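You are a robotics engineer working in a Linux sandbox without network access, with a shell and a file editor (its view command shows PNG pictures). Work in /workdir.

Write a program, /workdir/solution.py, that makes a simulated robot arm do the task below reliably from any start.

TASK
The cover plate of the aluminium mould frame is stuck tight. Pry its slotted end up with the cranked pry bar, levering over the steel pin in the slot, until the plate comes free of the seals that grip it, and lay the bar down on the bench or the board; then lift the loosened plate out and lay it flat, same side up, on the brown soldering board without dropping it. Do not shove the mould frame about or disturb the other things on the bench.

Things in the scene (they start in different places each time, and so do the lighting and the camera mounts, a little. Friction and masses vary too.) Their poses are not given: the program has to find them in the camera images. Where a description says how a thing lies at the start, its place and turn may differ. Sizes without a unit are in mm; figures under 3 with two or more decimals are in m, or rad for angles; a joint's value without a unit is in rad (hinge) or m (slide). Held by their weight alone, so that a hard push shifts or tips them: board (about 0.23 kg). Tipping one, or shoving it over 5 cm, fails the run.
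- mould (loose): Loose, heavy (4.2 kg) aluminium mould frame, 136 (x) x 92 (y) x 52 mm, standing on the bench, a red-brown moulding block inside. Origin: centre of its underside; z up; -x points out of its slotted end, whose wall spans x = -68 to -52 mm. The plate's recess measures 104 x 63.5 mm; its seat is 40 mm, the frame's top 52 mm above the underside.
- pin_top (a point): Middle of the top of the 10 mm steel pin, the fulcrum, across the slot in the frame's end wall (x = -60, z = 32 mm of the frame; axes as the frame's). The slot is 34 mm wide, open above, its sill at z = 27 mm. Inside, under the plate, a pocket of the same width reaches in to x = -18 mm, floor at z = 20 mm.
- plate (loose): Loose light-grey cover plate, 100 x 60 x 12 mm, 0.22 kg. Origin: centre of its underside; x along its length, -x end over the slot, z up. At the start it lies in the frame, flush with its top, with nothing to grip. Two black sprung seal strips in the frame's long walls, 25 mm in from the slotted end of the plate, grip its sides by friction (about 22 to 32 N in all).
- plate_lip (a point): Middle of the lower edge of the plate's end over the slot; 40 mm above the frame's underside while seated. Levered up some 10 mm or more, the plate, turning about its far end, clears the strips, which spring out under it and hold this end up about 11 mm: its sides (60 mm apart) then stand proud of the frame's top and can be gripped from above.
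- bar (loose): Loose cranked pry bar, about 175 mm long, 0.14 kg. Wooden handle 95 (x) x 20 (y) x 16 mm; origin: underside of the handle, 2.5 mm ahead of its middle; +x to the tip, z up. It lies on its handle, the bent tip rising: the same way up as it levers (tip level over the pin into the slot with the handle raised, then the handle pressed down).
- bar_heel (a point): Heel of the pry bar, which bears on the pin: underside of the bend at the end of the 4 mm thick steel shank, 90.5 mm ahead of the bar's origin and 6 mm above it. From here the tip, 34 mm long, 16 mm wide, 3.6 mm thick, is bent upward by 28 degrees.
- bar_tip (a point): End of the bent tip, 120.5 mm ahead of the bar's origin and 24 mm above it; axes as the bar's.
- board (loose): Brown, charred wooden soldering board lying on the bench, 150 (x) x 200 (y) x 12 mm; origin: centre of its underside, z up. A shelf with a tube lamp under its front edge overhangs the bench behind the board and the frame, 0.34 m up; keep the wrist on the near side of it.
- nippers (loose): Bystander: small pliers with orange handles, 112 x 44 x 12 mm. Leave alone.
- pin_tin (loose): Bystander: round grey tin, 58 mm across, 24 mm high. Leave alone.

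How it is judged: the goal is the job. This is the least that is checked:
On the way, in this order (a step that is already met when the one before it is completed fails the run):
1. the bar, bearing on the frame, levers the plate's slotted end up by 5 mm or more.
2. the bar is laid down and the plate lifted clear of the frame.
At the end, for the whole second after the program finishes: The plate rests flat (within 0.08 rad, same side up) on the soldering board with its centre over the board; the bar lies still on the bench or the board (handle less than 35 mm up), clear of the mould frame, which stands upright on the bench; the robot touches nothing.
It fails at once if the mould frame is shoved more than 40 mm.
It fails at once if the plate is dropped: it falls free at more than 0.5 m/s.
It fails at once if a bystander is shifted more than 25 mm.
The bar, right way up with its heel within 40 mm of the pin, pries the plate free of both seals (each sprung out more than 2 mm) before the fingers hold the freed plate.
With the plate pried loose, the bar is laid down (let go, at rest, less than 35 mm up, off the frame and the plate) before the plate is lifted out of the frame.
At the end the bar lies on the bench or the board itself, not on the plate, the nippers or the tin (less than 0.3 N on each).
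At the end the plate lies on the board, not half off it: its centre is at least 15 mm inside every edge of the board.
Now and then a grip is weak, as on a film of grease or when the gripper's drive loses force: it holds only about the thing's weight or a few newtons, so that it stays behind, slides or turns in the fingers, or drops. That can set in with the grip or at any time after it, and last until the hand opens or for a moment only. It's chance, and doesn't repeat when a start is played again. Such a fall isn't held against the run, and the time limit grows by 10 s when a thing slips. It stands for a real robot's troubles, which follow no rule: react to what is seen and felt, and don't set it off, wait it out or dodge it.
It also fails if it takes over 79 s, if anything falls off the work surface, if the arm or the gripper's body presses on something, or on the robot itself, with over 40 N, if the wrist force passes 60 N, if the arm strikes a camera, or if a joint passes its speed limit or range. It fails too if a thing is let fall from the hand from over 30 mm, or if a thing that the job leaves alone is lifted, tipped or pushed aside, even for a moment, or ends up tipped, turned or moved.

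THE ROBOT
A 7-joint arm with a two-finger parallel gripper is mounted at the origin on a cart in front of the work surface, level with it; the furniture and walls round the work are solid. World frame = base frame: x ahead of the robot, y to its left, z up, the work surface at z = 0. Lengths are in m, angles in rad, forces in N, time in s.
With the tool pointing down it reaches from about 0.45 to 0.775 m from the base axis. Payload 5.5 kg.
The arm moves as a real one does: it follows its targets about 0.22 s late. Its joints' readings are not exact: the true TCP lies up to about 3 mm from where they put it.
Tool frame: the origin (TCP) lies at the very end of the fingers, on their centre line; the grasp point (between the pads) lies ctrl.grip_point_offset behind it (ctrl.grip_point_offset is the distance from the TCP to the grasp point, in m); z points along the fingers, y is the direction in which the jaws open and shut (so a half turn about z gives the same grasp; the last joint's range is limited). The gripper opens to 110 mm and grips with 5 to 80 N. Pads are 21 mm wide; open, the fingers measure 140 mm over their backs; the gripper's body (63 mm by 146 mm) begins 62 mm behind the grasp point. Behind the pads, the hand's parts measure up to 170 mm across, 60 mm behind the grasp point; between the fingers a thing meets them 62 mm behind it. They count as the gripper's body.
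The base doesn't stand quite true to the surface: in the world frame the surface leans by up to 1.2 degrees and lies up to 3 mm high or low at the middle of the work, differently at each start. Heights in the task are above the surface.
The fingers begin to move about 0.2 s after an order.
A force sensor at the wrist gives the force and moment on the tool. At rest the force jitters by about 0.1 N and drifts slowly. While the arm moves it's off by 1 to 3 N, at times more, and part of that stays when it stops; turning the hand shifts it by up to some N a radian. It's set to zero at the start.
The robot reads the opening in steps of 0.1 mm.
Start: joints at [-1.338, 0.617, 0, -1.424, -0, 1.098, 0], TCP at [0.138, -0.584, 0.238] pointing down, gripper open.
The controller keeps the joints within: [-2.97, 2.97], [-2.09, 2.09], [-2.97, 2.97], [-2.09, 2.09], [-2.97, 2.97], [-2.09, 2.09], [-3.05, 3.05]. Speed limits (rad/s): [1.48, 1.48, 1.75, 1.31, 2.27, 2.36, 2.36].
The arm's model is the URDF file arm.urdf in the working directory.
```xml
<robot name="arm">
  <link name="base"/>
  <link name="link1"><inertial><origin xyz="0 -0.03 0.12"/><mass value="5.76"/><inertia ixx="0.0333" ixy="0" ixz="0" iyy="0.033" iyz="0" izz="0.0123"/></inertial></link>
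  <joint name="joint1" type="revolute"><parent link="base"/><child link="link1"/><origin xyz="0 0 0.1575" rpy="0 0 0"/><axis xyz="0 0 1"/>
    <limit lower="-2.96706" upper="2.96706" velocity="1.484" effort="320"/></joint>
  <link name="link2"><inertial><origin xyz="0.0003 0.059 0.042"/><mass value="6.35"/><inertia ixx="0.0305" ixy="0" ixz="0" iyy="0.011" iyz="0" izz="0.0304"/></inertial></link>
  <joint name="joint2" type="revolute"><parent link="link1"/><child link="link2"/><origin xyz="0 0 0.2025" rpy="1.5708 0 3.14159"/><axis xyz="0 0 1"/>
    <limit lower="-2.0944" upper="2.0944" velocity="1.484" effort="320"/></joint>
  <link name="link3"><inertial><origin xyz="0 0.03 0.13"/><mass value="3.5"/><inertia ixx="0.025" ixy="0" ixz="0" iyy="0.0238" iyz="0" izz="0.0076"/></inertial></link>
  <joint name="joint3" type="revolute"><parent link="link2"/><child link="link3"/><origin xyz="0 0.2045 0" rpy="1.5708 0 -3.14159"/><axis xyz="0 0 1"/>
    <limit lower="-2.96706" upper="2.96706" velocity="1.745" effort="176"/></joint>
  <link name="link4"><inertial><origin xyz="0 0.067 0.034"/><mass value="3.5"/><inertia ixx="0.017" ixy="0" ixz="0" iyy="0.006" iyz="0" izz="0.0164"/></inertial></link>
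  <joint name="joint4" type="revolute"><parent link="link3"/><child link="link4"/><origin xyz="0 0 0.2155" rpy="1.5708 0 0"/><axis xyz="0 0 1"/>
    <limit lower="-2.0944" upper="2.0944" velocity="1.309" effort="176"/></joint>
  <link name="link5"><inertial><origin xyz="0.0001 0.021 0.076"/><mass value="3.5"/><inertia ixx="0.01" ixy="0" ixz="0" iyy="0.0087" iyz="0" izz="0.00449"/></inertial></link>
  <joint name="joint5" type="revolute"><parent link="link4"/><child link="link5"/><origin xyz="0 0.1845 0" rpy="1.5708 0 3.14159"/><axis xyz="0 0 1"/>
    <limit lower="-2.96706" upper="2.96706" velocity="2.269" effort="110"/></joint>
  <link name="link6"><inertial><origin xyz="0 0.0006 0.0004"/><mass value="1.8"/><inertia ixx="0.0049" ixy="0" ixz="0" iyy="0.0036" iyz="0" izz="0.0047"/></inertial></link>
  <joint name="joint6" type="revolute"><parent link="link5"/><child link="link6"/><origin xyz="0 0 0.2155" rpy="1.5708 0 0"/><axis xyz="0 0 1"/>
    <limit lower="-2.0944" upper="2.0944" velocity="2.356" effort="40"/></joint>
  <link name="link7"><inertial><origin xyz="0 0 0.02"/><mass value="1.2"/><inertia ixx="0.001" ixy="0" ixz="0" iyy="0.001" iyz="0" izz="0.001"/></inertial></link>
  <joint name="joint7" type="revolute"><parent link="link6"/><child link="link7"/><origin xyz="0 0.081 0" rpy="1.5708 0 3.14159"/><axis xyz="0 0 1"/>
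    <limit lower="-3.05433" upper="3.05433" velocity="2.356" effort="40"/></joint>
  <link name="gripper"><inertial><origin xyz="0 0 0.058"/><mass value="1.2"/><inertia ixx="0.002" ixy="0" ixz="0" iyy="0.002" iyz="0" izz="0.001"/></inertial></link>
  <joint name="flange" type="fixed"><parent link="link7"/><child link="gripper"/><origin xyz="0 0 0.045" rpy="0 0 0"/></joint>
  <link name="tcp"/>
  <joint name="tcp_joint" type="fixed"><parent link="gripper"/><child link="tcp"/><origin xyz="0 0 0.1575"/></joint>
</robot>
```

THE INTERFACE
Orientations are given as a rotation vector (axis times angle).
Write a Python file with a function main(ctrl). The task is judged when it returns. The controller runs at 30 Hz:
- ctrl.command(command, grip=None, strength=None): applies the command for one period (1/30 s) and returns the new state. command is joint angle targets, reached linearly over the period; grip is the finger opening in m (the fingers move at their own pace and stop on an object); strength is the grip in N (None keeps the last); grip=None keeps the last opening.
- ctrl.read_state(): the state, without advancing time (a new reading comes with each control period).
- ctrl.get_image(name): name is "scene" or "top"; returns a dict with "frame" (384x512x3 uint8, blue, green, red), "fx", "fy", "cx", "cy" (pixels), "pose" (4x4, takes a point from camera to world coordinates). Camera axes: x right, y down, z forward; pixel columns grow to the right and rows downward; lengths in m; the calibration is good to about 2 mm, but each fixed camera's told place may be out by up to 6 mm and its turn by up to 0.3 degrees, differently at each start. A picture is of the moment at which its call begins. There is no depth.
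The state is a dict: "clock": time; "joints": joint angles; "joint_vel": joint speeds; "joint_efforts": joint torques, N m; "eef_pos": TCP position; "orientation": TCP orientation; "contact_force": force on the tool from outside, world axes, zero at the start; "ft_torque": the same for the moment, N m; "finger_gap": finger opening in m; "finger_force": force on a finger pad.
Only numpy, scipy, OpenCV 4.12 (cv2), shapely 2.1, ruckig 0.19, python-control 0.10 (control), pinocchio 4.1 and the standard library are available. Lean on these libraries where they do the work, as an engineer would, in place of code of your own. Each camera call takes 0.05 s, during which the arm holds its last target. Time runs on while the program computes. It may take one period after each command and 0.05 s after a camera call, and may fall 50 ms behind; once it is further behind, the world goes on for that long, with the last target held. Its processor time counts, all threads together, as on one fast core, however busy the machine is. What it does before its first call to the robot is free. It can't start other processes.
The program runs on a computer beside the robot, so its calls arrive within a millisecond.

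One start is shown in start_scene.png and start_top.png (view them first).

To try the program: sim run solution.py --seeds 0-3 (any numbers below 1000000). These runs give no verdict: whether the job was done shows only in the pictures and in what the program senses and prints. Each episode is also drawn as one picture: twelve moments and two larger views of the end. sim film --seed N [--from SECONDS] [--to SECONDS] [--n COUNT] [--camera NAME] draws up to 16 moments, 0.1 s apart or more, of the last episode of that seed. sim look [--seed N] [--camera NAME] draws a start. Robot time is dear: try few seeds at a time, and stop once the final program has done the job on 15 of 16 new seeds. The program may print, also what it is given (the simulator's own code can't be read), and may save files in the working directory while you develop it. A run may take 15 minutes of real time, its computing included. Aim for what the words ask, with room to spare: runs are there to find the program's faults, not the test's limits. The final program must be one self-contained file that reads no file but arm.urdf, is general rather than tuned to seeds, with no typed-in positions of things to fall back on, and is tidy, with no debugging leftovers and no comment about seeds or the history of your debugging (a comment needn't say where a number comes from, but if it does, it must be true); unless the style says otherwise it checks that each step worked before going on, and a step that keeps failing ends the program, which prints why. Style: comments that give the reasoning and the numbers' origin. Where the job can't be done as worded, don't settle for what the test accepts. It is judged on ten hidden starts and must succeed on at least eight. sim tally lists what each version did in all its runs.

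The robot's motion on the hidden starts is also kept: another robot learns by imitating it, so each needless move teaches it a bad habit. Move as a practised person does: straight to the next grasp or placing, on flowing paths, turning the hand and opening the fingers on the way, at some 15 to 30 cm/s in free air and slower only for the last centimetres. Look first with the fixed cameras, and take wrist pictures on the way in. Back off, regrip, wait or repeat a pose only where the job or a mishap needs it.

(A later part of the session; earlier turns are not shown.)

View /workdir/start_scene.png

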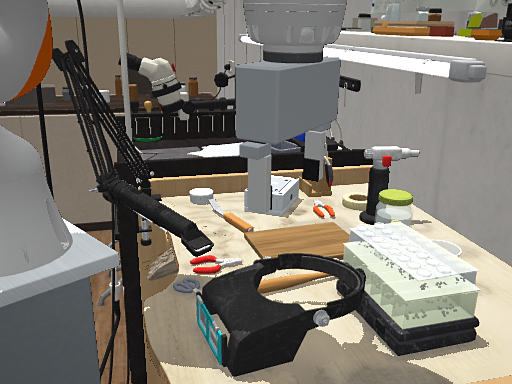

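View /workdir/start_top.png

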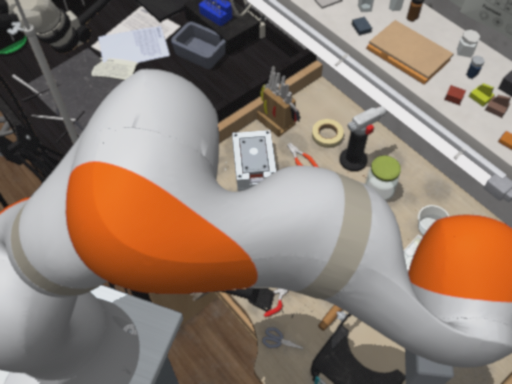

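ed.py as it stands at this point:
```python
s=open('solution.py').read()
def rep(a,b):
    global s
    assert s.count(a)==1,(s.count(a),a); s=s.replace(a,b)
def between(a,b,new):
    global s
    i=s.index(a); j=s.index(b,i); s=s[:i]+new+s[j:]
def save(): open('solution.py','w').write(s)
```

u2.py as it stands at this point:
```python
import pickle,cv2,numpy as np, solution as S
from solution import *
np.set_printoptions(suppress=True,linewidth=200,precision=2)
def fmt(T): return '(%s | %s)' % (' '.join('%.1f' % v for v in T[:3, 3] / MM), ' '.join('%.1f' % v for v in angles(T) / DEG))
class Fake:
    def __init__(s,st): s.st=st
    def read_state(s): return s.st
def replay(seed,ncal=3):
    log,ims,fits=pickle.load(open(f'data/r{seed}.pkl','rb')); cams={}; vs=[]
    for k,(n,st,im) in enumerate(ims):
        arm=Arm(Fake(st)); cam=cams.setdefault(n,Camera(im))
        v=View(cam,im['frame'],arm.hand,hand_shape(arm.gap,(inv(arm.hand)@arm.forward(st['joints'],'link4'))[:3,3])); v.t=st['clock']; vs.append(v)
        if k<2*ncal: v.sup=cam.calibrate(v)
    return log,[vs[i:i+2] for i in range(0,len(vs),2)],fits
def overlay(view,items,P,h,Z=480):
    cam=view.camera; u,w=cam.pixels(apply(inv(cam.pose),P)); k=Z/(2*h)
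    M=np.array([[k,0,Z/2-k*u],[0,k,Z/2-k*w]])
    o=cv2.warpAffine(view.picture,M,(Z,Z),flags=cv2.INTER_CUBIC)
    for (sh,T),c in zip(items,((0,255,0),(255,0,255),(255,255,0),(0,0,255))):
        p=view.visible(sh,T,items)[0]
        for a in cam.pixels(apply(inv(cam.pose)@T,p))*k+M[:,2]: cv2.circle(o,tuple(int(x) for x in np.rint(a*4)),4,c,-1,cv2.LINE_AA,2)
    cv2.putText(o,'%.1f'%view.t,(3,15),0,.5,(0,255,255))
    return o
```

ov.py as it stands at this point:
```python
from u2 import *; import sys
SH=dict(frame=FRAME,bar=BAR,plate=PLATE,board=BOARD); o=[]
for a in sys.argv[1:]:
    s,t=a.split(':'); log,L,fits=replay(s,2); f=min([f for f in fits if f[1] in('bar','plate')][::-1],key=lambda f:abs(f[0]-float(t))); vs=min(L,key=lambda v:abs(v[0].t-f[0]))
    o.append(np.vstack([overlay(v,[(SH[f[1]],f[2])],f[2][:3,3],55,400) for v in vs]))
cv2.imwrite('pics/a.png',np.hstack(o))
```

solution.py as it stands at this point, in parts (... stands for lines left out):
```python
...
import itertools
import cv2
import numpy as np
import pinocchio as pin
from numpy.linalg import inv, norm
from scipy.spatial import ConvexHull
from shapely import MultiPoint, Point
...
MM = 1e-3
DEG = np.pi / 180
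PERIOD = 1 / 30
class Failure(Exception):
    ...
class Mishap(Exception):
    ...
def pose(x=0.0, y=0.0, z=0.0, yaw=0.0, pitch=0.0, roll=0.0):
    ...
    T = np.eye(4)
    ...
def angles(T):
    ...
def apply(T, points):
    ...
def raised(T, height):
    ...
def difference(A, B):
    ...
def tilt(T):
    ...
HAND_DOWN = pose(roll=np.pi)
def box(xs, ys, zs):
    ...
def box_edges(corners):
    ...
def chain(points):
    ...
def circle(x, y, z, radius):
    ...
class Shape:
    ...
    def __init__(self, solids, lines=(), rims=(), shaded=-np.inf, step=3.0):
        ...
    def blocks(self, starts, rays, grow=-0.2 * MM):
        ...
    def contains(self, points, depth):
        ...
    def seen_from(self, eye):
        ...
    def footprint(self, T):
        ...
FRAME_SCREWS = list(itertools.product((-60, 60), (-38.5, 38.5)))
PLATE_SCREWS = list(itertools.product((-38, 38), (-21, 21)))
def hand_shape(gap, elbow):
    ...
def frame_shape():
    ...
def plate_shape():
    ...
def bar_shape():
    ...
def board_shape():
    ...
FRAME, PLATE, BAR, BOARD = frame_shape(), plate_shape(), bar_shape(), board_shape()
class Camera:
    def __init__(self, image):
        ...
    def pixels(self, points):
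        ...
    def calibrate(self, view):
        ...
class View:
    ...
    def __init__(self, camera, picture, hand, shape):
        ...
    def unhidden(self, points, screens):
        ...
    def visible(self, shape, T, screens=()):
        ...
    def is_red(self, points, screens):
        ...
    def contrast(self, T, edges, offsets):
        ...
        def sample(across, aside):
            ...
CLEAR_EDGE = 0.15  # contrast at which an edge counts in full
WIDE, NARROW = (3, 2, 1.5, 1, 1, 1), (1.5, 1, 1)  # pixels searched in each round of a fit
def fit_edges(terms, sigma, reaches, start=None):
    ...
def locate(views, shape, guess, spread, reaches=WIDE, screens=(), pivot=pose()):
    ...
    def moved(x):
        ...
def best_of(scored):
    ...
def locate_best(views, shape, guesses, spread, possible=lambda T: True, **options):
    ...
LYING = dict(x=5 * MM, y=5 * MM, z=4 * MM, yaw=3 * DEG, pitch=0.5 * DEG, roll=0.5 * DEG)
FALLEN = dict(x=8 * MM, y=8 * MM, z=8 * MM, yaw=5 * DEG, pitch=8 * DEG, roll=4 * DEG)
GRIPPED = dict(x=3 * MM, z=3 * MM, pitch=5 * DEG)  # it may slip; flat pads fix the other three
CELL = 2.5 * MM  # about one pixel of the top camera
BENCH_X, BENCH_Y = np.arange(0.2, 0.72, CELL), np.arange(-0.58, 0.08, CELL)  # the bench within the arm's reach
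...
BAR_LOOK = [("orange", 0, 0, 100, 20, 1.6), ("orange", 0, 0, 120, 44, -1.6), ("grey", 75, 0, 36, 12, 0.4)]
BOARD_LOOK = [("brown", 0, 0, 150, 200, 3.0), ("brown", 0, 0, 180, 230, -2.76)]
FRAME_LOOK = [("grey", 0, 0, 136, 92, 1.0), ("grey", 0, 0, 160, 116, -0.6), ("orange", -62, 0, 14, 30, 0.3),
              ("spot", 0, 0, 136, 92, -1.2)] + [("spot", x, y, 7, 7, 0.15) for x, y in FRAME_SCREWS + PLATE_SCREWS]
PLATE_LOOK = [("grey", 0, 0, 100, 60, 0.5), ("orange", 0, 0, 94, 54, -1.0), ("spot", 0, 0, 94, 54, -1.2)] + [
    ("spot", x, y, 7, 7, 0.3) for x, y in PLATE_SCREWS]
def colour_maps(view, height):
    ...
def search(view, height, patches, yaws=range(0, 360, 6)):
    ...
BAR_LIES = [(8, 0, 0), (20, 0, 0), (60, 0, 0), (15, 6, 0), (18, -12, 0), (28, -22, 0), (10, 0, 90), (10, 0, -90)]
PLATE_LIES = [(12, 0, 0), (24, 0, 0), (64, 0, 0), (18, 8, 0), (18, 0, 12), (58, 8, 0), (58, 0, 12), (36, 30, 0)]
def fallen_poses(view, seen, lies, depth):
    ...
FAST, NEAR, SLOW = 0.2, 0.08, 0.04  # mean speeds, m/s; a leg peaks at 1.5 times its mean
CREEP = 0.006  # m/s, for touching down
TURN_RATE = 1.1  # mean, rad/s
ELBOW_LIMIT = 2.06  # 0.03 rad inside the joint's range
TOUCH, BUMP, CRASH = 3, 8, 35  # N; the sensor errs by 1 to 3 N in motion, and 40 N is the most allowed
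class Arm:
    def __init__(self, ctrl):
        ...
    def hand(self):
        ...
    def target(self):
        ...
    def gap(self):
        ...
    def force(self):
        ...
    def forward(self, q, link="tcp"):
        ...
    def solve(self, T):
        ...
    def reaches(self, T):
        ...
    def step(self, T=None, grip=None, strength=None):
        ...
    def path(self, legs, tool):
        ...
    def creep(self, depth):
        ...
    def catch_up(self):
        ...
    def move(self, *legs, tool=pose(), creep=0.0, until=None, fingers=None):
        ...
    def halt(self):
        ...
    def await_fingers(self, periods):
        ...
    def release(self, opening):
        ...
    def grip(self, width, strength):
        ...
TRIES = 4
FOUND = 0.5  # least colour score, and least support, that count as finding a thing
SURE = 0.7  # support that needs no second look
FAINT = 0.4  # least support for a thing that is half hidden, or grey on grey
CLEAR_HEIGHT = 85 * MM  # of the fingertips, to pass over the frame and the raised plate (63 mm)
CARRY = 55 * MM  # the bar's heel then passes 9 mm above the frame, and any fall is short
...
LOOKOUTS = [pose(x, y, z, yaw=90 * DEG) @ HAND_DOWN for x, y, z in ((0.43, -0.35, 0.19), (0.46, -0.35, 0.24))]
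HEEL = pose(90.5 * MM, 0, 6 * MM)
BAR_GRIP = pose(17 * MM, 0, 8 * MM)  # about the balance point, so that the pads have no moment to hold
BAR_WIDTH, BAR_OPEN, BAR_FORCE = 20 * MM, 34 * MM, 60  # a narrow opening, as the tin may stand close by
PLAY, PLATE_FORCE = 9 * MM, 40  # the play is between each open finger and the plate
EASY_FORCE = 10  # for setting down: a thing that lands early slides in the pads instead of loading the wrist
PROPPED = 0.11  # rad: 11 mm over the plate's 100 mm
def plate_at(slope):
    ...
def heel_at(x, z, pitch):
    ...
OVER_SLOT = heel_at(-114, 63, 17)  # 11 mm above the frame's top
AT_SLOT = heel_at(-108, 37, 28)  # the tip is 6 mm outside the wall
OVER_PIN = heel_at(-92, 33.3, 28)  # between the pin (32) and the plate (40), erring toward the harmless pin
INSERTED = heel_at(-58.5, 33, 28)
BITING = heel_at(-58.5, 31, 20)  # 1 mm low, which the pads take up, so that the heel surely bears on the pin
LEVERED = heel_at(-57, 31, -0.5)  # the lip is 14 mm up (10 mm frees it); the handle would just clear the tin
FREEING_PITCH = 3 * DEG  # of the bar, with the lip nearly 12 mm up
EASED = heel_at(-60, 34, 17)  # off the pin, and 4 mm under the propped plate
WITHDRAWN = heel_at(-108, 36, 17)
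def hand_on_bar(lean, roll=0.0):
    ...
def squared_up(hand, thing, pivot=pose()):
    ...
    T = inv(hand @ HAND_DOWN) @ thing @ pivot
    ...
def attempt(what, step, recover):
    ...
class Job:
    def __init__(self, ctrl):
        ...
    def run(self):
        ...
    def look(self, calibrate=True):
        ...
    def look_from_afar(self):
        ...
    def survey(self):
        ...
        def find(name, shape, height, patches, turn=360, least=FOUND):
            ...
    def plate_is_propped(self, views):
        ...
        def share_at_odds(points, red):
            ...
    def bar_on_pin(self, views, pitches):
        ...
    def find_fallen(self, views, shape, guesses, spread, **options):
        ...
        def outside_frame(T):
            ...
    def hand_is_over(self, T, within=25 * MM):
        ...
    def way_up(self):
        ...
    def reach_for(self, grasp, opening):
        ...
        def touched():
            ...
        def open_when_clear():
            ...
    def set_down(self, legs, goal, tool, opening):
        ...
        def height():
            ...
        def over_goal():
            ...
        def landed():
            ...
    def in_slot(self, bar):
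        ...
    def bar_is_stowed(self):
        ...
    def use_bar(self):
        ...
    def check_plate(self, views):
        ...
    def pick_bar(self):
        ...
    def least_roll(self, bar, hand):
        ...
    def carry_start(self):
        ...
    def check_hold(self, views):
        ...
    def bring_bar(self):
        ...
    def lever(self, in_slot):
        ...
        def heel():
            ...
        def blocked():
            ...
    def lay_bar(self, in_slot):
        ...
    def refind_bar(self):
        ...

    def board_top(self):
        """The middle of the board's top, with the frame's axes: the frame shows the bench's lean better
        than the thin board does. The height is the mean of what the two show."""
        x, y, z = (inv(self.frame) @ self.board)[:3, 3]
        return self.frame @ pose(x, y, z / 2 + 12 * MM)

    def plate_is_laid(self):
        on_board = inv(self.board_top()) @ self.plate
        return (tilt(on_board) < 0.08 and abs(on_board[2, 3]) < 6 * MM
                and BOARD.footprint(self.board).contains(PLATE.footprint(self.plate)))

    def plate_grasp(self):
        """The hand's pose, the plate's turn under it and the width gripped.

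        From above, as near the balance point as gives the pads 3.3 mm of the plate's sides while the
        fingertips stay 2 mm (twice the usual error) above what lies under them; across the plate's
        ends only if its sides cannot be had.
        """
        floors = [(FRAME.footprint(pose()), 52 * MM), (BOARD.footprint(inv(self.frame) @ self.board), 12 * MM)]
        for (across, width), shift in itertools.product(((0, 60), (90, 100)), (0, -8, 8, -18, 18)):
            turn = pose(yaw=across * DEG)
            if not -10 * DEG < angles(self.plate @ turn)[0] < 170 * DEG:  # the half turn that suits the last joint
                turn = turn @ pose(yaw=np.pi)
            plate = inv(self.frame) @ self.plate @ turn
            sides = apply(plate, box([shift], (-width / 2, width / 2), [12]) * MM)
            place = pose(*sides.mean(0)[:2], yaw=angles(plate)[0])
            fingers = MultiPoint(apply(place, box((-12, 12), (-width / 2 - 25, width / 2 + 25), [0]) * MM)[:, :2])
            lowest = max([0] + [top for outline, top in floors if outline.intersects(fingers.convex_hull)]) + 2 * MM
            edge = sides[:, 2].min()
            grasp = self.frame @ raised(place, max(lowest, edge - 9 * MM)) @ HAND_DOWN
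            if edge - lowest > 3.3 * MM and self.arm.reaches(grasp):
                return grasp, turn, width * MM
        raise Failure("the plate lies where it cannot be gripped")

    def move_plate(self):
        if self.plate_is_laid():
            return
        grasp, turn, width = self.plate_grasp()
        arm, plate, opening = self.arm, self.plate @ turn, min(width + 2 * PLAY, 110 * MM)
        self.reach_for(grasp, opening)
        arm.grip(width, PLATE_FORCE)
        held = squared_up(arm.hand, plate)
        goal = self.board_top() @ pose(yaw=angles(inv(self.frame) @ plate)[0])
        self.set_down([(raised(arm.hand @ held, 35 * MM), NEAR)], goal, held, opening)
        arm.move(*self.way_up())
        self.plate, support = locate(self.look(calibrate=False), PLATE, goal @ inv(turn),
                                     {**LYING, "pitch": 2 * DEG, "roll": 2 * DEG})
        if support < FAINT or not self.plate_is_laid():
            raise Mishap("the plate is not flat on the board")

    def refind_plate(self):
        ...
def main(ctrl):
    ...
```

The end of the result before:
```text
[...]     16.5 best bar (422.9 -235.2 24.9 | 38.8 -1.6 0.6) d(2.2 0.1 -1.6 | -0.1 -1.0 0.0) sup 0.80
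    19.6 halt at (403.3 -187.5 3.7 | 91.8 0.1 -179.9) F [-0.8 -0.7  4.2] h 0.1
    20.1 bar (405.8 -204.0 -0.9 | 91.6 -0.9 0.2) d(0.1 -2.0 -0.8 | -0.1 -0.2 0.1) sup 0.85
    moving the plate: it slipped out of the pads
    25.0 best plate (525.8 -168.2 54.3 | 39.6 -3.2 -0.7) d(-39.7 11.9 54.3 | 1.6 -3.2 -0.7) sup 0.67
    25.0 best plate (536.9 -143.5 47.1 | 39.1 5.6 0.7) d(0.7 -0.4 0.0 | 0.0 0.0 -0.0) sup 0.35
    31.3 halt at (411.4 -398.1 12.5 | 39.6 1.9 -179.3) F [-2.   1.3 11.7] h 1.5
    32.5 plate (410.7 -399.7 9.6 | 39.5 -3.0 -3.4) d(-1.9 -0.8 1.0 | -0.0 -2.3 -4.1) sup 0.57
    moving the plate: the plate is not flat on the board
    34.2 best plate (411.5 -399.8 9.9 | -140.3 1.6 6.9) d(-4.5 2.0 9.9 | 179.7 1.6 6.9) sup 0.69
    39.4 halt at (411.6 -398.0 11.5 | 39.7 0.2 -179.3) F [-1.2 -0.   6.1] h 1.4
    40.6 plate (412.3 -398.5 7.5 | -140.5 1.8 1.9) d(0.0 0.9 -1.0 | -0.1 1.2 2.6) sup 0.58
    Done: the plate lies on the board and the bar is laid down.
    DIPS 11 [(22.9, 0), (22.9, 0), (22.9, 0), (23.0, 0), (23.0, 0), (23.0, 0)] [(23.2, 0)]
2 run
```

```bash
cd /workdir; python3 - <<'E'
from ed import *
between("    def plate_is_laid","    def plate_grasp",'''    def plate_is_laid(self):
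        """Wholly over the board and at its height, the plate can only lie flat."""
        height = (inv(self.board_top()) @ self.plate)[2, 3]
        return abs(height) < 5 * MM and BOARD.footprint(self.board).contains(PLATE.footprint(self.plate))

''')
rep('''goal @ inv(turn),
                                     {**LYING, "pitch": 2 * DEG, "roll": 2 * DEG})''','goal @ inv(turn), LYING)')
save()
from u2 import *
for s in (4,7,10,11,12,13,14,15,16,17,211,226,227,229,245):
    log,L,fits=replay(s,4); g=fits[-1][3]; T,su=locate(L[-1],PLATE,g,LYING); print(s,fmt(inv(g)@T),'%.2f'%su,'empty board %.2f'%locate(L[0],PLATE,g,LYING)[1],'board sup %.2f'%fits[2][4])
E
python3 -m pyflakes solution.py 2>&1 | head; sed -n '1,/^# -* the arm/p' solution.py
```

```text
4 (-1.2 -1.2 1.0 | -0.2 0.0 -0.3) 0.76 empty board 0.08 board sup 0.54
7 (0.6 0.5 0.1 | -0.1 -0.2 0.1) 0.58 empty board 0.15 board sup 0.62
10 (-0.8 -0.1 0.7 | -0.9 0.1 -0.4) 0.66 empty board 0.08 board sup 0.54
11 (0.4 -0.4 1.1 | -0.1 0.1 -0.3) 0.79 empty board 0.06 board sup 0.70
12 (-0.8 -0.5 -0.2 | 0.2 0.1 0.1) 0.73 empty board 0.09 board sup 0.56
13 (-1.7 -0.5 0.9 | -0.2 -0.1 -0.1) 0.62 empty board 0.14 board sup 0.56
14 (-0.8 -1.5 -0.9 | 0.3 -0.3 0.0) 0.71 empty board 0.11 board sup 0.63
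15 (-0.7 -0.6 -0.3 | 0.2 0.2 -0.1) 0.71 empty board 0.07 board sup 0.66
16 (-3.0 -0.9 1.1 | -0.6 0.4 -0.0) 0.61 empty board 0.11 board sup 0.64
17 (-1.5 -0.8 1.2 | -0.3 0.3 0.1) 0.71 empty board 0.13 board sup 0.51
211 (-1.7 -0.4 -0.0 | -1.1 0.1 0.3) 0.79 empty board 0.05 board sup 0.64
226 (-2.3 -0.8 0.5 | 0.6 -0.3 0.2) 0.73 empty board 0.12 board sup 0.58
227 (-0.9 -0.4 0.5 | 0.0 0.3 0.1) 0.63 empty board 0.15 board sup 0.63
229 (-0.4 -0.6 -0.6 | -0.6 -0.2 0.0) 0.80 empty board 0.07 board sup 0.52
245 (0.5 -0.8 1.4 | -0.2 0.0 -0.5) 0.72 empty board 0.13 board sup 0.53
"""Pry the cover plate out of the mould frame and lay it on the soldering board.

The bar's tip has only 4.4 mm of play between the pin and the plate, the cameras' told poses may be
out by 10 mm at the bench, and the arm is too stiff (about 30 N/mm) to grope its way. So both cameras
are calibrated on the robot's own hand, which takes out the joints' error too, and things are placed
by fitting wire models to the edges in both pictures. The wrist force only guards and confirms.
"""
import itertools

import cv2
import numpy as np
import pinocchio as pin
from numpy.linalg import inv, norm
from scipy.spatial import ConvexHull
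from shapely import MultiPoint, Point

cv2.setNumThreads(1)
MM = 1e-3
DEG = np.pi / 180
PERIOD = 1 / 30


class Failure(Exception):
    """The job cannot go on."""


class Mishap(Exception):
    """A step went wrong, but may be tried again after a fresh look."""


# ---------------------------------------------------------------- geometry

def pose(x=0.0, y=0.0, z=0.0, yaw=0.0, pitch=0.0, roll=0.0):
    """4x4 transform; a positive pitch dips the +x end."""
    T = np.eye(4)
    T[:3, :3] = pin.rpy.rpyToMatrix(float(roll), float(pitch), float(yaw))
    T[:3, 3] = x, y, z
    return T


def angles(T):
    """Yaw, pitch and roll, as pose() takes them."""
    return pin.rpy.matrixToRpy(T[:3, :3].copy())[::-1]


def apply(T, points):
    return np.asarray(points) @ T[:3, :3].T + T[:3, 3]


def raised(T, height):
    return pose(z=height) @ T


def difference(A, B):
    """Shift and rotation vector, in world axes, that take pose A to pose B."""
    return B[:3, 3] - A[:3, 3], pin.log3(B[:3, :3] @ A[:3, :3].T)


def tilt(T):
    return np.arccos(np.clip(T[2, 2], -1, 1))


HAND_DOWN = pose(roll=np.pi)


# ---------------------------------------------------------------- wire models
# Sizes are in mm and come from the task; screw heads, chamfers and the hand's visible shell were
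# measured in camera pictures.

def box(xs, ys, zs):
    return np.array(list(itertools.product(xs, ys, zs)), float)


def box_edges(corners):
    return [corners[[i, i | bit]] for i in range(8) for bit in (1, 2, 4) if not i & bit]


def chain(points):
    return list(zip(points[:-1], points[1:]))


def circle(x, y, z, radius):
    return [(x + radius * np.cos(a), y + radius * np.sin(a), z) for a in np.linspace(0, 2 * np.pi, 9)]


class Shape:
    """Points along a thing's edges, and the convex solids that can hide them.

    Lines show wherever they are in view, rims only where they form the outline. Edges lower than
    `shaded` border on the thing's own shadow, so they are sought by tint and not by brightness.
    """

    def __init__(self, solids, lines=(), rims=(), shaded=-np.inf, step=3.0):
        self.corners = np.vstack(solids) * MM
        self.hulls = [np.unique(ConvexHull(np.array(s) * MM).equations.round(7), axis=0) for s in solids]
        points, tangents, is_rim = [], [], []
        for k, (a, b) in enumerate(np.array([*lines, *rims], float)):
            n = max(1, round(norm(b - a) / step))
            points.append(a + np.outer((np.arange(n) + 0.5) / n, b - a))
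            tangents += [(b - a) / norm(b - a)] * n
            is_rim += [k >= len(lines)] * n
        self.points, self.tangents, self.is_rim = np.vstack(points) * MM, np.array(tangents), np.array(is_rim)
        self.gains = np.where(self.points[:, 2:] < shaded * MM, (0, 1, 1), (1, 1, 1)).astype(np.float32)

    def blocks(self, starts, rays, grow=-0.2 * MM):
        """Which rays run through the solids, once these are grown all round by `grow`."""
        hit = np.zeros(len(starts), bool)
        for planes in self.hulls:
            slope = rays @ planes[:, :3].T + 1e-12
            t = (grow - planes[:, 3] - starts @ planes[:, :3].T) / slope
            hit |= np.where(slope < 0, t, 0).max(1) < np.where(slope > 0, t, 1).min(1)
        return hit

    def contains(self, points, depth):
        """Whether any of the points lies deeper than `depth` in one of the solids."""
        return any((points @ planes[:, :3].T + planes[:, 3] < -depth).all(1).any() for planes in self.hulls)

    def seen_from(self, eye):
        rays = eye - self.points
        return ~self.blocks(self.points, rays) & ~(self.is_rim & self.blocks(self.points, -rays))

    def footprint(self, T):
        return MultiPoint(apply(T, self.corners)[:, :2]).convex_hull


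FRAME_SCREWS = list(itertools.product((-60, 60), (-38.5, 38.5)))
PLATE_SCREWS = list(itertools.product((-38, 38), (-21, 21)))


def hand_shape(gap, elbow):
    """The hand in the tool frame, with a rough wrist and forearm that only serve to hide things."""
    g = gap / MM / 2
    sides = np.array([(-24, 24), (-73, 73), (-147, -74.5)])
    # The body is chamfered by 2 mm: three boxes, each of full size along one axis, give its corners.
    body = [box(*(sides + np.outer(np.arange(3) != axis, (2, -2)))) for axis in range(3)]
    rims = [edge for axis in range(3) for edge in box_edges(body[axis]) if edge[0, axis] == edge[1, axis]]
    jaws = [box((-10.3, 10.3), (side * (g + inner), side * (g + outer)), zs) for side in (-1, 1)  # pad, finger, slide
            for inner, outer, zs in ((0, 2.5, (-25, 0)), (2.5, 14.5, (-61, 0)), (2.5, 30, (-74.5, -61)))]
    wrist = circle(0, 0, -147, 46) + circle(0, 0, -290, 115) + circle(0, 0, -380, 90)
    forearm = wrist[9:] + list(elbow / MM + box(*[(-70, 70)] * 3))
    rims += [edge for part in jaws for edge in box_edges(part)]
    return Shape([np.vstack(body), *jaws, wrist, forearm], rims=rims)


def frame_shape():
    solids = [box((-68, 68), (-46, 46), (0, 27)), box((-18, 68), (-46, 46), (0, 40)), box((52, 68), (-46, 46), (0, 52))]
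    for side in (-1, 1):
        solids += [box((-68, 68), (side * 31.75, side * 46), (0, 52)), box((-68, -52), (side * 17, side * 46), (0, 52))]
    lines = [e for e in box_edges(box((-68, 68), (-46, 46), (0, 52))) if not (e[:, ::2] == (-68, 52)).all()]
    lines += chain([(-68, y, z) for y, z in ((-46, 52), (-17, 52), (-17, 27), (17, 27), (17, 52), (46, 52))])
    lines += [edge for x, y in FRAME_SCREWS for edge in chain(circle(x, y, 52, 3.7))]
    return Shape(solids, lines, shaded=1)


def plate_shape():
    slab = box((-50, 50), (-30, 30), (0, 12))
    marks = [edge for x, y in PLATE_SCREWS for edge in chain(circle(x, y, 12, 3.7))] + chain(circle(8, 0, 12, 11))
    return Shape([slab], box_edges(slab) + marks, shaded=1)


def bar_shape():
    section = [(-7, 0), (7, 0), (10, 3), (10, 13), (7, 16), (-7, 16), (-10, 13), (-10, 3), (-7, 0)]
    butt, neck = ([(x, y, z) for y, z in section] for x in (-49, 44))  # both ends are rounded
    shank = box((53, 90.5), (-8, 8), (6, 10))
    tip = apply(pose(90.5, 0, 6, pitch=-28 * DEG), box((0, 34), (-8, 8), (0, 3.6)))
    steel = [e for e in box_edges(shank) + box_edges(tip) if abs(e[:, 0].mean() - 90) > 3]  # no seam at the bend
    # Seen from behind, only the neck and the butt's steel cap show the pitch, so they count double.
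    ends = chain(neck) + chain([(-51, y, z) for y, z, _ in circle(0, 8, 0, 5.5)])
    return Shape([butt + neck, shank, tip], 2 * ends, chain(butt) + list(zip(butt[:8], neck)) + steel, shaded=np.inf)


def board_shape():
    slab = box((-75, 75), (-100, 100), (0, 12))
    return Shape([slab], rims=box_edges(slab), shaded=np.inf, step=6)


FRAME, PLATE, BAR, BOARD = frame_shape(), plate_shape(), bar_shape(), board_shape()


# ---------------------------------------------------------------- fitting models to edges

class Camera:
    def __init__(self, image):
        self.focal = np.array([image["fx"], image["fy"]])
        self.centre = np.array([image["cx"], image["cy"]])
        self.told = self.pose = np.array(image["pose"])
        self.error = np.zeros(6)
        self.sightings = []

    def pixels(self, points):
        return points[..., :2] / points[..., 2:] * self.focal + self.centre

    def calibrate(self, view):
        """Correct the camera's pose so that it sees the hand where the joints put it."""
        self.sightings = self.sightings[:3] + [
            (view, view.visible(view.hand_shape, view.hand), lambda error: inv(self.told @ pose(*error)) @ view.hand)]
        if len(self.sightings) <= 2:
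            # The stated errors add up to some 8 pixels, too far for the fit: try every whole shift first.
            shifts = np.array(list(itertools.product(range(-10, 11), repeat=2)))
            votes = 0
            for seen, edges, place in self.sightings:
                _, normals, contrast = seen.contrast(place(self.error), edges, np.arange(-15, 15.1, 0.5))
                index = np.rint((normals @ shifts.T + 15) * 2).astype(int)
                votes += np.take_along_axis(np.sqrt(np.minimum(contrast, 2 * CLEAR_EDGE)), index, 1).sum(0)
            du, dv = shifts[votes.argmax()] / self.focal
            self.error[4:] += -du, dv
        self.error, _ = fit_edges(self.sightings, [4 * MM] * 3 + [0.2 * DEG] * 3, NARROW, self.error)
        self.pose = self.told @ pose(*self.error)


class View:
    """One picture, with the hand's pose at that moment."""

    def __init__(self, camera, picture, hand, shape):
        self.camera, self.picture, self.hand, self.hand_shape = camera, picture, hand, shape
        colour = picture.astype(np.float32)
        b, g, r = cv2.split(cv2.log(colour + 15))
        # Brightness and two tints; being ratios, the tints hardly change in a shadow.
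        self.features = cv2.merge([cv2.cvtColor(colour, cv2.COLOR_BGR2GRAY) / 250, 2.0 * (r - g), 1.3 * (r - b)])

    def unhidden(self, points, screens):
        """Which of the world points no screen, given as (shape, pose), hides."""
        keep = np.ones(len(points), bool)
        for shape, place in screens:
            local = apply(inv(place), points)
            keep &= ~shape.blocks(local, apply(inv(place), self.camera.pose[:3, 3]) - local, 1 * MM)
        return keep

    def visible(self, shape, T, screens=()):
        """The edge points of a shape at pose T that neither it, the arm nor the screens hide."""
        others = [screen for screen in [(self.hand_shape, self.hand), *screens] if screen[0] is not shape]
        keep = shape.seen_from(apply(inv(T), self.camera.pose[:3, 3])) & self.unhidden(apply(T, shape.points), others)
        return shape.points[keep], shape.tangents[keep], shape.gains[keep]

    def is_red(self, points, screens):
        """For each of the world points that is in view, whether the picture is red there (R over 1.35 G)."""
        at = self.camera.pixels(apply(inv(self.camera.pose), points)).astype(np.float32)
        tint = cv2.remap(self.features, at[None], None, cv2.INTER_LINEAR)[0, :, 1]
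        return tint[self.unhidden(points, [(self.hand_shape, self.hand), *screens])] > 0.6

    def contrast(self, T, edges, offsets):
        """Pixels and normals of edge points (T leads into the camera), and the contrast along each normal."""
        points, tangents, gains = edges
        uv = self.camera.pixels(apply(T, points))
        along = self.camera.pixels(apply(T, points + MM * tangents)) - uv
        along /= norm(along, axis=1, keepdims=True)
        normals = along[:, ::-1] * (1, -1)

        def sample(across, aside):
            at = ((uv + aside * along)[:, None] + (offsets + across)[:, None] * normals[:, None]).astype(np.float32)
            return cv2.remap(self.features, at, None, cv2.INTER_LINEAR, borderMode=cv2.BORDER_REPLICATE)

        jump = sum(sample(0.75, aside) - sample(-0.75, aside) for aside in (-0.5, 0.5)) / 2
        return uv, normals, norm(jump * gains[:, None], axis=2)


CLEAR_EDGE = 0.15  # contrast at which an edge counts in full
WIDE, NARROW = (3, 2, 1.5, 1, 1, 1), (1.5, 1, 1)  # pixels searched in each round of a fit


def fit_edges(terms, sigma, reaches, start=None):
    """Robust Gauss-Newton fit of parameters x, with a prior of spread `sigma` about zero.

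    Each term is (view, edges, place), where place(x) takes the model into that camera.
    Returns x and the support: the share of the visible points that lie on a clear edge.
    """
    sigma = np.array(sigma)
    x = np.zeros(len(sigma)) if start is None else start.copy()
    terms = [term for term in terms if len(term[1][0])]
    if not terms:
        return x, 0.0
    for reach in reaches:
        offsets = np.arange(-2 * reach, 2 * reach + 0.01, 0.25)
        rows, misses, weights = [], [], []
        for view, edges, place in terms:
            uv, normals, contrast = view.contrast(place(x), edges, offsets)
            contrast = cv2.GaussianBlur(contrast, (5, 1), 1.2)
            inner = contrast[:, 1:-1]
            peaks = inner * (inner > contrast[:, :-2]) * (inner >= contrast[:, 2:])
            best = (peaks * np.exp(-0.5 * (offsets[1:-1] / reach) ** 2)).argmax(1)
            misses.append(offsets[best + 1])
            weights.append(np.minimum(peaks[np.arange(len(best)), best] / CLEAR_EDGE, 1) ** 2)
            nudged = [view.camera.pixels(apply(place(x + 0.01 * d), edges[0])) for d in np.diag(sigma)]
            rows.append(((np.array(nudged) - uv) * normals).sum(2).T / 0.01)
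        J, miss, weight = np.vstack(rows), np.concatenate(misses), np.concatenate(weights)
        step = np.zeros(len(x))
        for _ in range(4):
            w = weight / (1 + ((miss - J @ step) / (0.5 * reach)) ** 2)
            step = np.linalg.solve(J.T * w @ J + np.eye(len(x)), J.T * w @ miss - x / sigma)
        x += step * sigma
    return x, float(np.mean(weight * (np.abs(miss - J @ step) < 0.8)))


def locate(views, shape, guess, spread, reaches=WIDE, screens=(), pivot=pose()):
    """Refine a pose. `spread` names the free arguments of pose(), taken about the pivot, with their priors."""
    def moved(x):
        return guess @ pivot @ pose(**dict(zip(spread, x))) @ inv(pivot)

    terms = [(view, view.visible(shape, guess, screens), lambda x, eye=inv(view.camera.pose): eye @ moved(x))
             for view in views]
    x, support = fit_edges(terms, list(spread.values()), reaches)
    return moved(x), support


def best_of(scored):
    return max(scored, key=lambda pair: pair[1])


def locate_best(views, shape, guesses, spread, possible=lambda T: True, **options):
    """The best supported of the possible fits from several guesses."""
    fits = [locate(views, shape, guess, spread, (3, 2, 1), **options) for guess in guesses if possible(guess)]
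    fits = [fit for fit in fits if possible(fit[0])]
    return locate(views, shape, best_of(fits)[0], spread, NARROW, **options) if fits else (guesses[0], 0.0)


# Priors for locate(): what is free to change, and by about how much.
LYING = dict(x=5 * MM, y=5 * MM, z=4 * MM, yaw=3 * DEG, pitch=0.5 * DEG, roll=0.5 * DEG)
FALLEN = dict(x=8 * MM, y=8 * MM, z=8 * MM, yaw=5 * DEG, pitch=8 * DEG, roll=4 * DEG)
GRIPPED = dict(x=3 * MM, z=3 * MM, pitch=5 * DEG)  # it may slip; flat pads fix the other three


# ---------------------------------------------------------------- finding things by colour

CELL = 2.5 * MM  # about one pixel of the top camera
BENCH_X, BENCH_Y = np.arange(0.2, 0.72, CELL), np.arange(-0.58, 0.08, CELL)  # the bench within the arm's reach

# How things look from above: (colour, x, y, length, width in mm, weight). A wider patch of negative
# weight asks for the colour to stop at the thing's border. A clean match scores about 1.
BAR_LOOK = [("orange", 0, 0, 100, 20, 1.6), ("orange", 0, 0, 120, 44, -1.6), ("grey", 75, 0, 36, 12, 0.4)]
BOARD_LOOK = [("brown", 0, 0, 150, 200, 3.0), ("brown", 0, 0, 180, 230, -2.76)]
FRAME_LOOK = [("grey", 0, 0, 136, 92, 1.0), ("grey", 0, 0, 160, 116, -0.6), ("orange", -62, 0, 14, 30, 0.3),
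              ("spot", 0, 0, 136, 92, -1.2)] + [("spot", x, y, 7, 7, 0.15) for x, y in FRAME_SCREWS + PLATE_SCREWS]
PLATE_LOOK = [("grey", 0, 0, 100, 60, 0.5), ("orange", 0, 0, 94, 54, -1.0), ("spot", 0, 0, 94, 54, -1.2)] + [
    ("spot", x, y, 7, 7, 0.3) for x, y in PLATE_SCREWS]


def colour_maps(view, height):
    """Plan views, at the given height, of how well each cell shows each colour."""
    x, y = np.meshgrid(BENCH_X, BENCH_Y)
    uv = view.camera.pixels(apply(inv(view.camera.pose), np.dstack([x, y, np.full_like(x, height)])))
    plan = cv2.remap(view.picture, uv.astype(np.float32), None, cv2.INTER_LINEAR)
    b, g, r = cv2.split(np.log(plan.astype(np.float32) + 2))
    bench = (r - b > 0.1) & (r - b < 0.35)  # the pale wood sets the white balance
    red, warm = r - g - np.median((r - g)[bench]), r - b - np.median((r - b)[bench])
    # A spot is darker than its surroundings in every direction; a seam or a shadow's edge is not.
    spots = np.min([cv2.morphologyEx(g, cv2.MORPH_BLACKHAT, line.astype(np.uint8))
                    for line in (np.ones((1, 7)), np.ones((7, 1)), np.eye(5), np.eye(5)[::-1])], axis=0)
    maps = {"grey": np.interp(warm, (-0.14, -0.04), (1, 0)) * (plan[..., 1] > 60),
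            "brown": np.interp(red, (0.05, 0.1, 0.22, 0.3), (0, 1, 1, 0)),
            "orange": np.interp(red, (0.14, 0.26, 0.5, 0.7), (0, 1, 1, 0)),
            "spot": np.interp(spots, (0.08, 0.35), (0, 1))}
    return {colour: values.astype(np.float32) for colour, values in maps.items()}


def search(view, height, patches, yaws=range(0, 360, 6)):
    """The place and yaw, in the plane at the given height, where the patches match best, and the score."""
    maps = colour_maps(view, height)
    half = int(max(np.hypot(abs(x) + dx / 2, abs(y) + dy / 2) for _, x, y, dx, dy, _ in patches) * MM / CELL) + 1
    axis = np.arange(-half, half + 1) * CELL / MM
    templates = {}
    for colour, x, y, dx, dy, weight in patches:
        cover = np.outer(*(np.clip((d / 2 - abs(axis - c)) * MM / CELL + 0.5, 0, 1) for c, d in ((y, dy), (x, dx))))
        templates[colour] = templates.get(colour, 0) + (weight * cover / cover.sum()).astype(np.float32)
    matches = []
    for yaw in yaws:
        spin = cv2.getRotationMatrix2D((half, half), -yaw, 1)
        scores = sum(cv2.matchTemplate(maps[colour], cv2.warpAffine(template, spin, template.shape), cv2.TM_CCORR)
                     for colour, template in templates.items())
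        _, score, _, (i, j) = cv2.minMaxLoc(scores)
        matches.append((pose(BENCH_X[i + half], BENCH_Y[j + half], height, yaw * DEG), score))
    return best_of(matches)


# How a dropped thing may lie: (height of the face seen in mm, pitch, roll in degrees). Flat on the
# bench, the board or the frame, propped on the edge of one of them, or, the bar, on its side.
BAR_LIES = [(8, 0, 0), (20, 0, 0), (60, 0, 0), (15, 6, 0), (18, -12, 0), (28, -22, 0), (10, 0, 90), (10, 0, -90)]
PLATE_LIES = [(12, 0, 0), (24, 0, 0), (64, 0, 0), (18, 8, 0), (18, 0, 12), (58, 8, 0), (58, 0, 12), (36, 30, 0)]


def fallen_poses(view, seen, lies, depth):
    """Poses, either way round, that would all show a face (`depth` above the origin) where it was seen."""
    ray = view.camera.pose[:3, 3] - seen[:3, 3]
    return [pose(*ray * (height * MM - seen[2, 3]) / ray[2]) @ seen
            @ pose(yaw=half_turn, pitch=pitch * DEG, roll=roll * DEG) @ pose(z=-depth)
            for height, pitch, roll in lies for half_turn in (0, np.pi)]


# ---------------------------------------------------------------- the arm
```

```bash
cd /workdir; sed -i 's/whether the picture is red there (R over 1.35 G)\./whether the picture is clearly red there./' solution.py; sim run solution.py --seeds 1000-1007 | tee fin1.txt | grep -v drawn;  sim run solution.py --seeds 1008-1015 | tee fin2.txt | grep -v drawn; python3 - <<'E'
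import re,cv2,numpy as np
o=[]
for s,f in re.findall(r'seed (\d+) drawn, picture: (\S+)',open('fin1.txt').read()+open('fin2.txt').read()):
    a=cv2.imread(f)[675:]; a=np.hstack([a[130:340,180:470],a[130:340,780:1050]]); a=cv2.convertScaleAbs(a,alpha=1.5); cv2.putText(a,s,(2,14),0,.5,(0,255,255)); o.append(a)
cv2.imwrite('pics/a.png',np.vstack([np.hstack(o[i:i+4]) for i in range(0,len(o),4)]))
E
```

View /workdir/pics/a.png

```text
seed 1000: ran (19.74 s, 0.24 s of it while the program computed)
  peaks (forces smoothed over 0.04 s; joint_speed as a share of its limit): {'wrist_N': 16.67, 'joint_speed': 0.69}
  printed:
    Done: the plate lies on the board and the bar is laid down.
seed 1001: ran (44.21 s, 0.24 s of it while the program computed)
  peaks (forces smoothed over 0.04 s; joint_speed as a share of its limit): {'wrist_N': 19.41, 'joint_speed': 0.47}
  printed:
    prying with the bar: the plate did not stay up
    prying with the bar: the plate did not stay up
    prying with the bar: the plate did not stay up
    prying with the bar: the plate did not stay up
    Stopped: prying with the bar went wrong 4 times.
seed 1002: ran (19.37 s, 0.23 s of it while the program computed)
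  peaks (forces smoothed over 0.04 s; joint_speed as a share of its limit): {'wrist_N': 17.92, 'joint_speed': 0.6}
  printed:
    Done: the plate lies on the board and the bar is laid down.
seed 1003: ran (19.72 s, 0.25 s of it while the program computed)
  peaks (forces smoothed over 0.04 s; joint_speed as a share of its limit): {'wrist_N': 36.57, 'joint_speed': 0.53}
  printed:
    Done: the plate lies on the board and the bar is laid down.
seed 1004: ran (18.9 s, 0.23 s of it while the program computed)
  peaks (forces smoothed over 0.04 s; joint_speed as a share of its limit): {'wrist_N': 15.83, 'joint_speed': 0.66}
  printed:
    Done: the plate lies on the board and the bar is laid down.
seed 1005: ran (18.92 s, 0.23 s of it while the program computed)
  peaks (forces smoothed over 0.04 s; joint_speed as a share of its limit): {'wrist_N': 20.92, 'joint_speed': 0.67}
  printed:
    Done: the plate lies on the board and the bar is laid down.
seed 1006: ran (19.84 s, 0.24 s of it while the program computed)
  peaks (forces smoothed over 0.04 s; joint_speed as a share of its limit): {'wrist_N': 17.48, 'joint_speed': 0.59}
  printed:
    Done: the plate lies on the board and the bar is laid down.
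seed 1007: ran (19.81 s, 0.24 s of it while the program computed)
  peaks (forces smoothed over 0.04 s; joint_speed as a share of its limit): {'wrist_N': 19.7, 'joint_speed': 0.69}
  printed:
    Done: the plate lies on the board and the bar is laid down.
8 run
seed 1008: ran (19.47 s, 0.23 s of it while the program computed)
  peaks (forces smoothed over 0.04 s; joint_speed as a share of its limit): {'wrist_N': 18.15, 'joint_speed': 0.56}
  printed:
    Done: the plate lies on the board and the bar is laid down.
seed 1009: ran (19.81 s, 0.24 s of it while the program computed)
  peaks (forces smoothed over 0.04 s; joint_speed as a share of its limit): {'wrist_N': 13.73, 'joint_speed': 0.57}
  printed:
    Done: the plate lies on the board and the bar is laid down.
seed 1010: ran (43.18 s, 0.25 s of it while the program computed)
  peaks (forces smoothed over 0.04 s; joint_speed as a share of its limit): {'wrist_N': 14.75, 'joint_speed': 0.57}
  printed:
    prying with the bar: the plate did not stay up
    prying with the bar: the plate did not stay up
    prying with the bar: the plate did not stay up
    prying with the bar: the plate did not stay up
    Stopped: prying with the bar went wrong 4 times.
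seed 1011: ran (19.97 s, 0.24 s of it while the program computed)
  peaks (forces smoothed over 0.04 s; joint_speed as a share of its limit): {'wrist_N': 18.32, 'joint_speed': 0.7}
  printed:
    Done: the plate lies on the board and the bar is laid down.
seed 1012: ran (18.83 s, 0.23 s of it while the program computed)
  peaks (forces smoothed over 0.04 s; joint_speed as a share of its limit): {'wrist_N': 17.78, 'joint_speed': 0.56}
  printed:
    Done: the plate lies on the board and the bar is laid down.
seed 1013: ran (18.77 s, 0.23 s of it while the program computed)
  peaks (forces smoothed over 0.04 s; joint_speed as a share of its limit): {'wrist_N': 14.43, 'joint_speed': 0.65}
  printed:
    Done: the plate lies on the board and the bar is laid down.
seed 1014: ran (20.07 s, 0.24 s of it while the program computed)
  peaks (forces smoothed over 0.04 s; joint_speed as a share of its limit): {'wrist_N': 17.26, 'joint_speed': 0.58}
  printed:
    Done: the plate lies on the board and the bar is laid down.
seed 1015: ran (19.42 s, 0.23 s of it while the program computed)
  peaks (forces smoothed over 0.04 s; joint_speed as a share of its limit): {'wrist_N': 19.06, 'joint_speed': 0.68}
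  printed:
    Done: the plate lies on the board and the bar is laid down.
8 run
```

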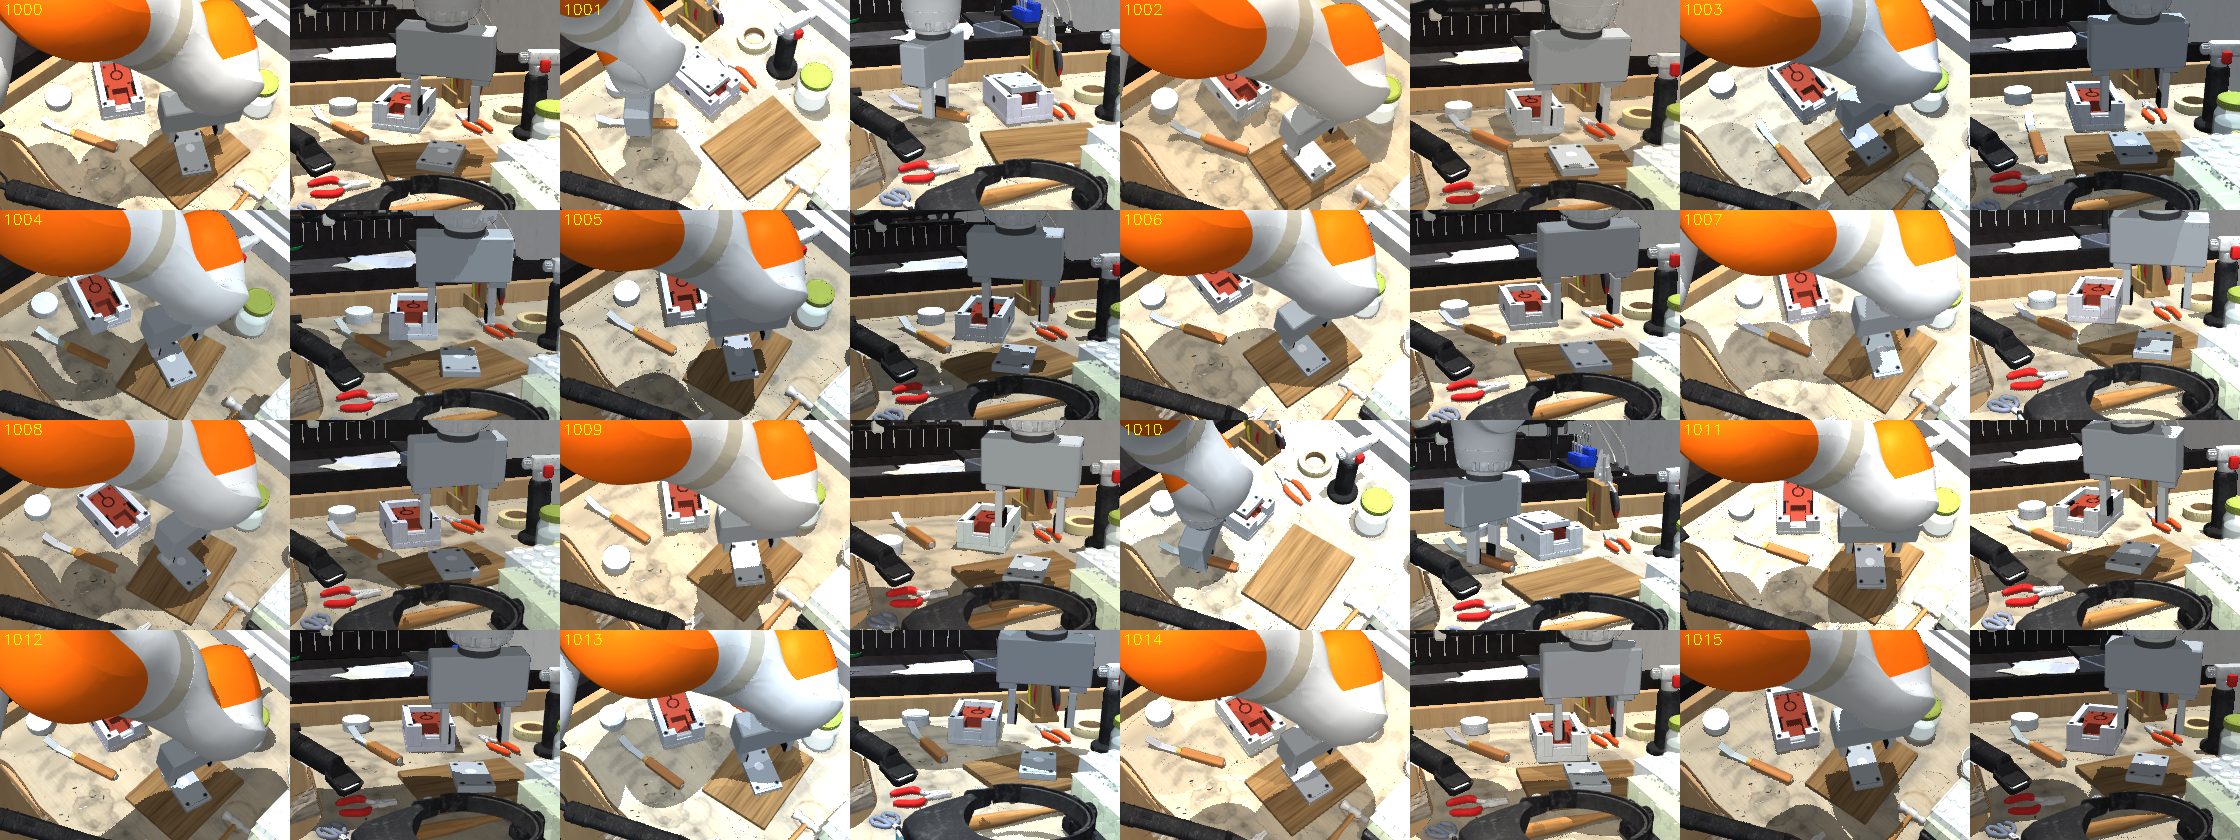

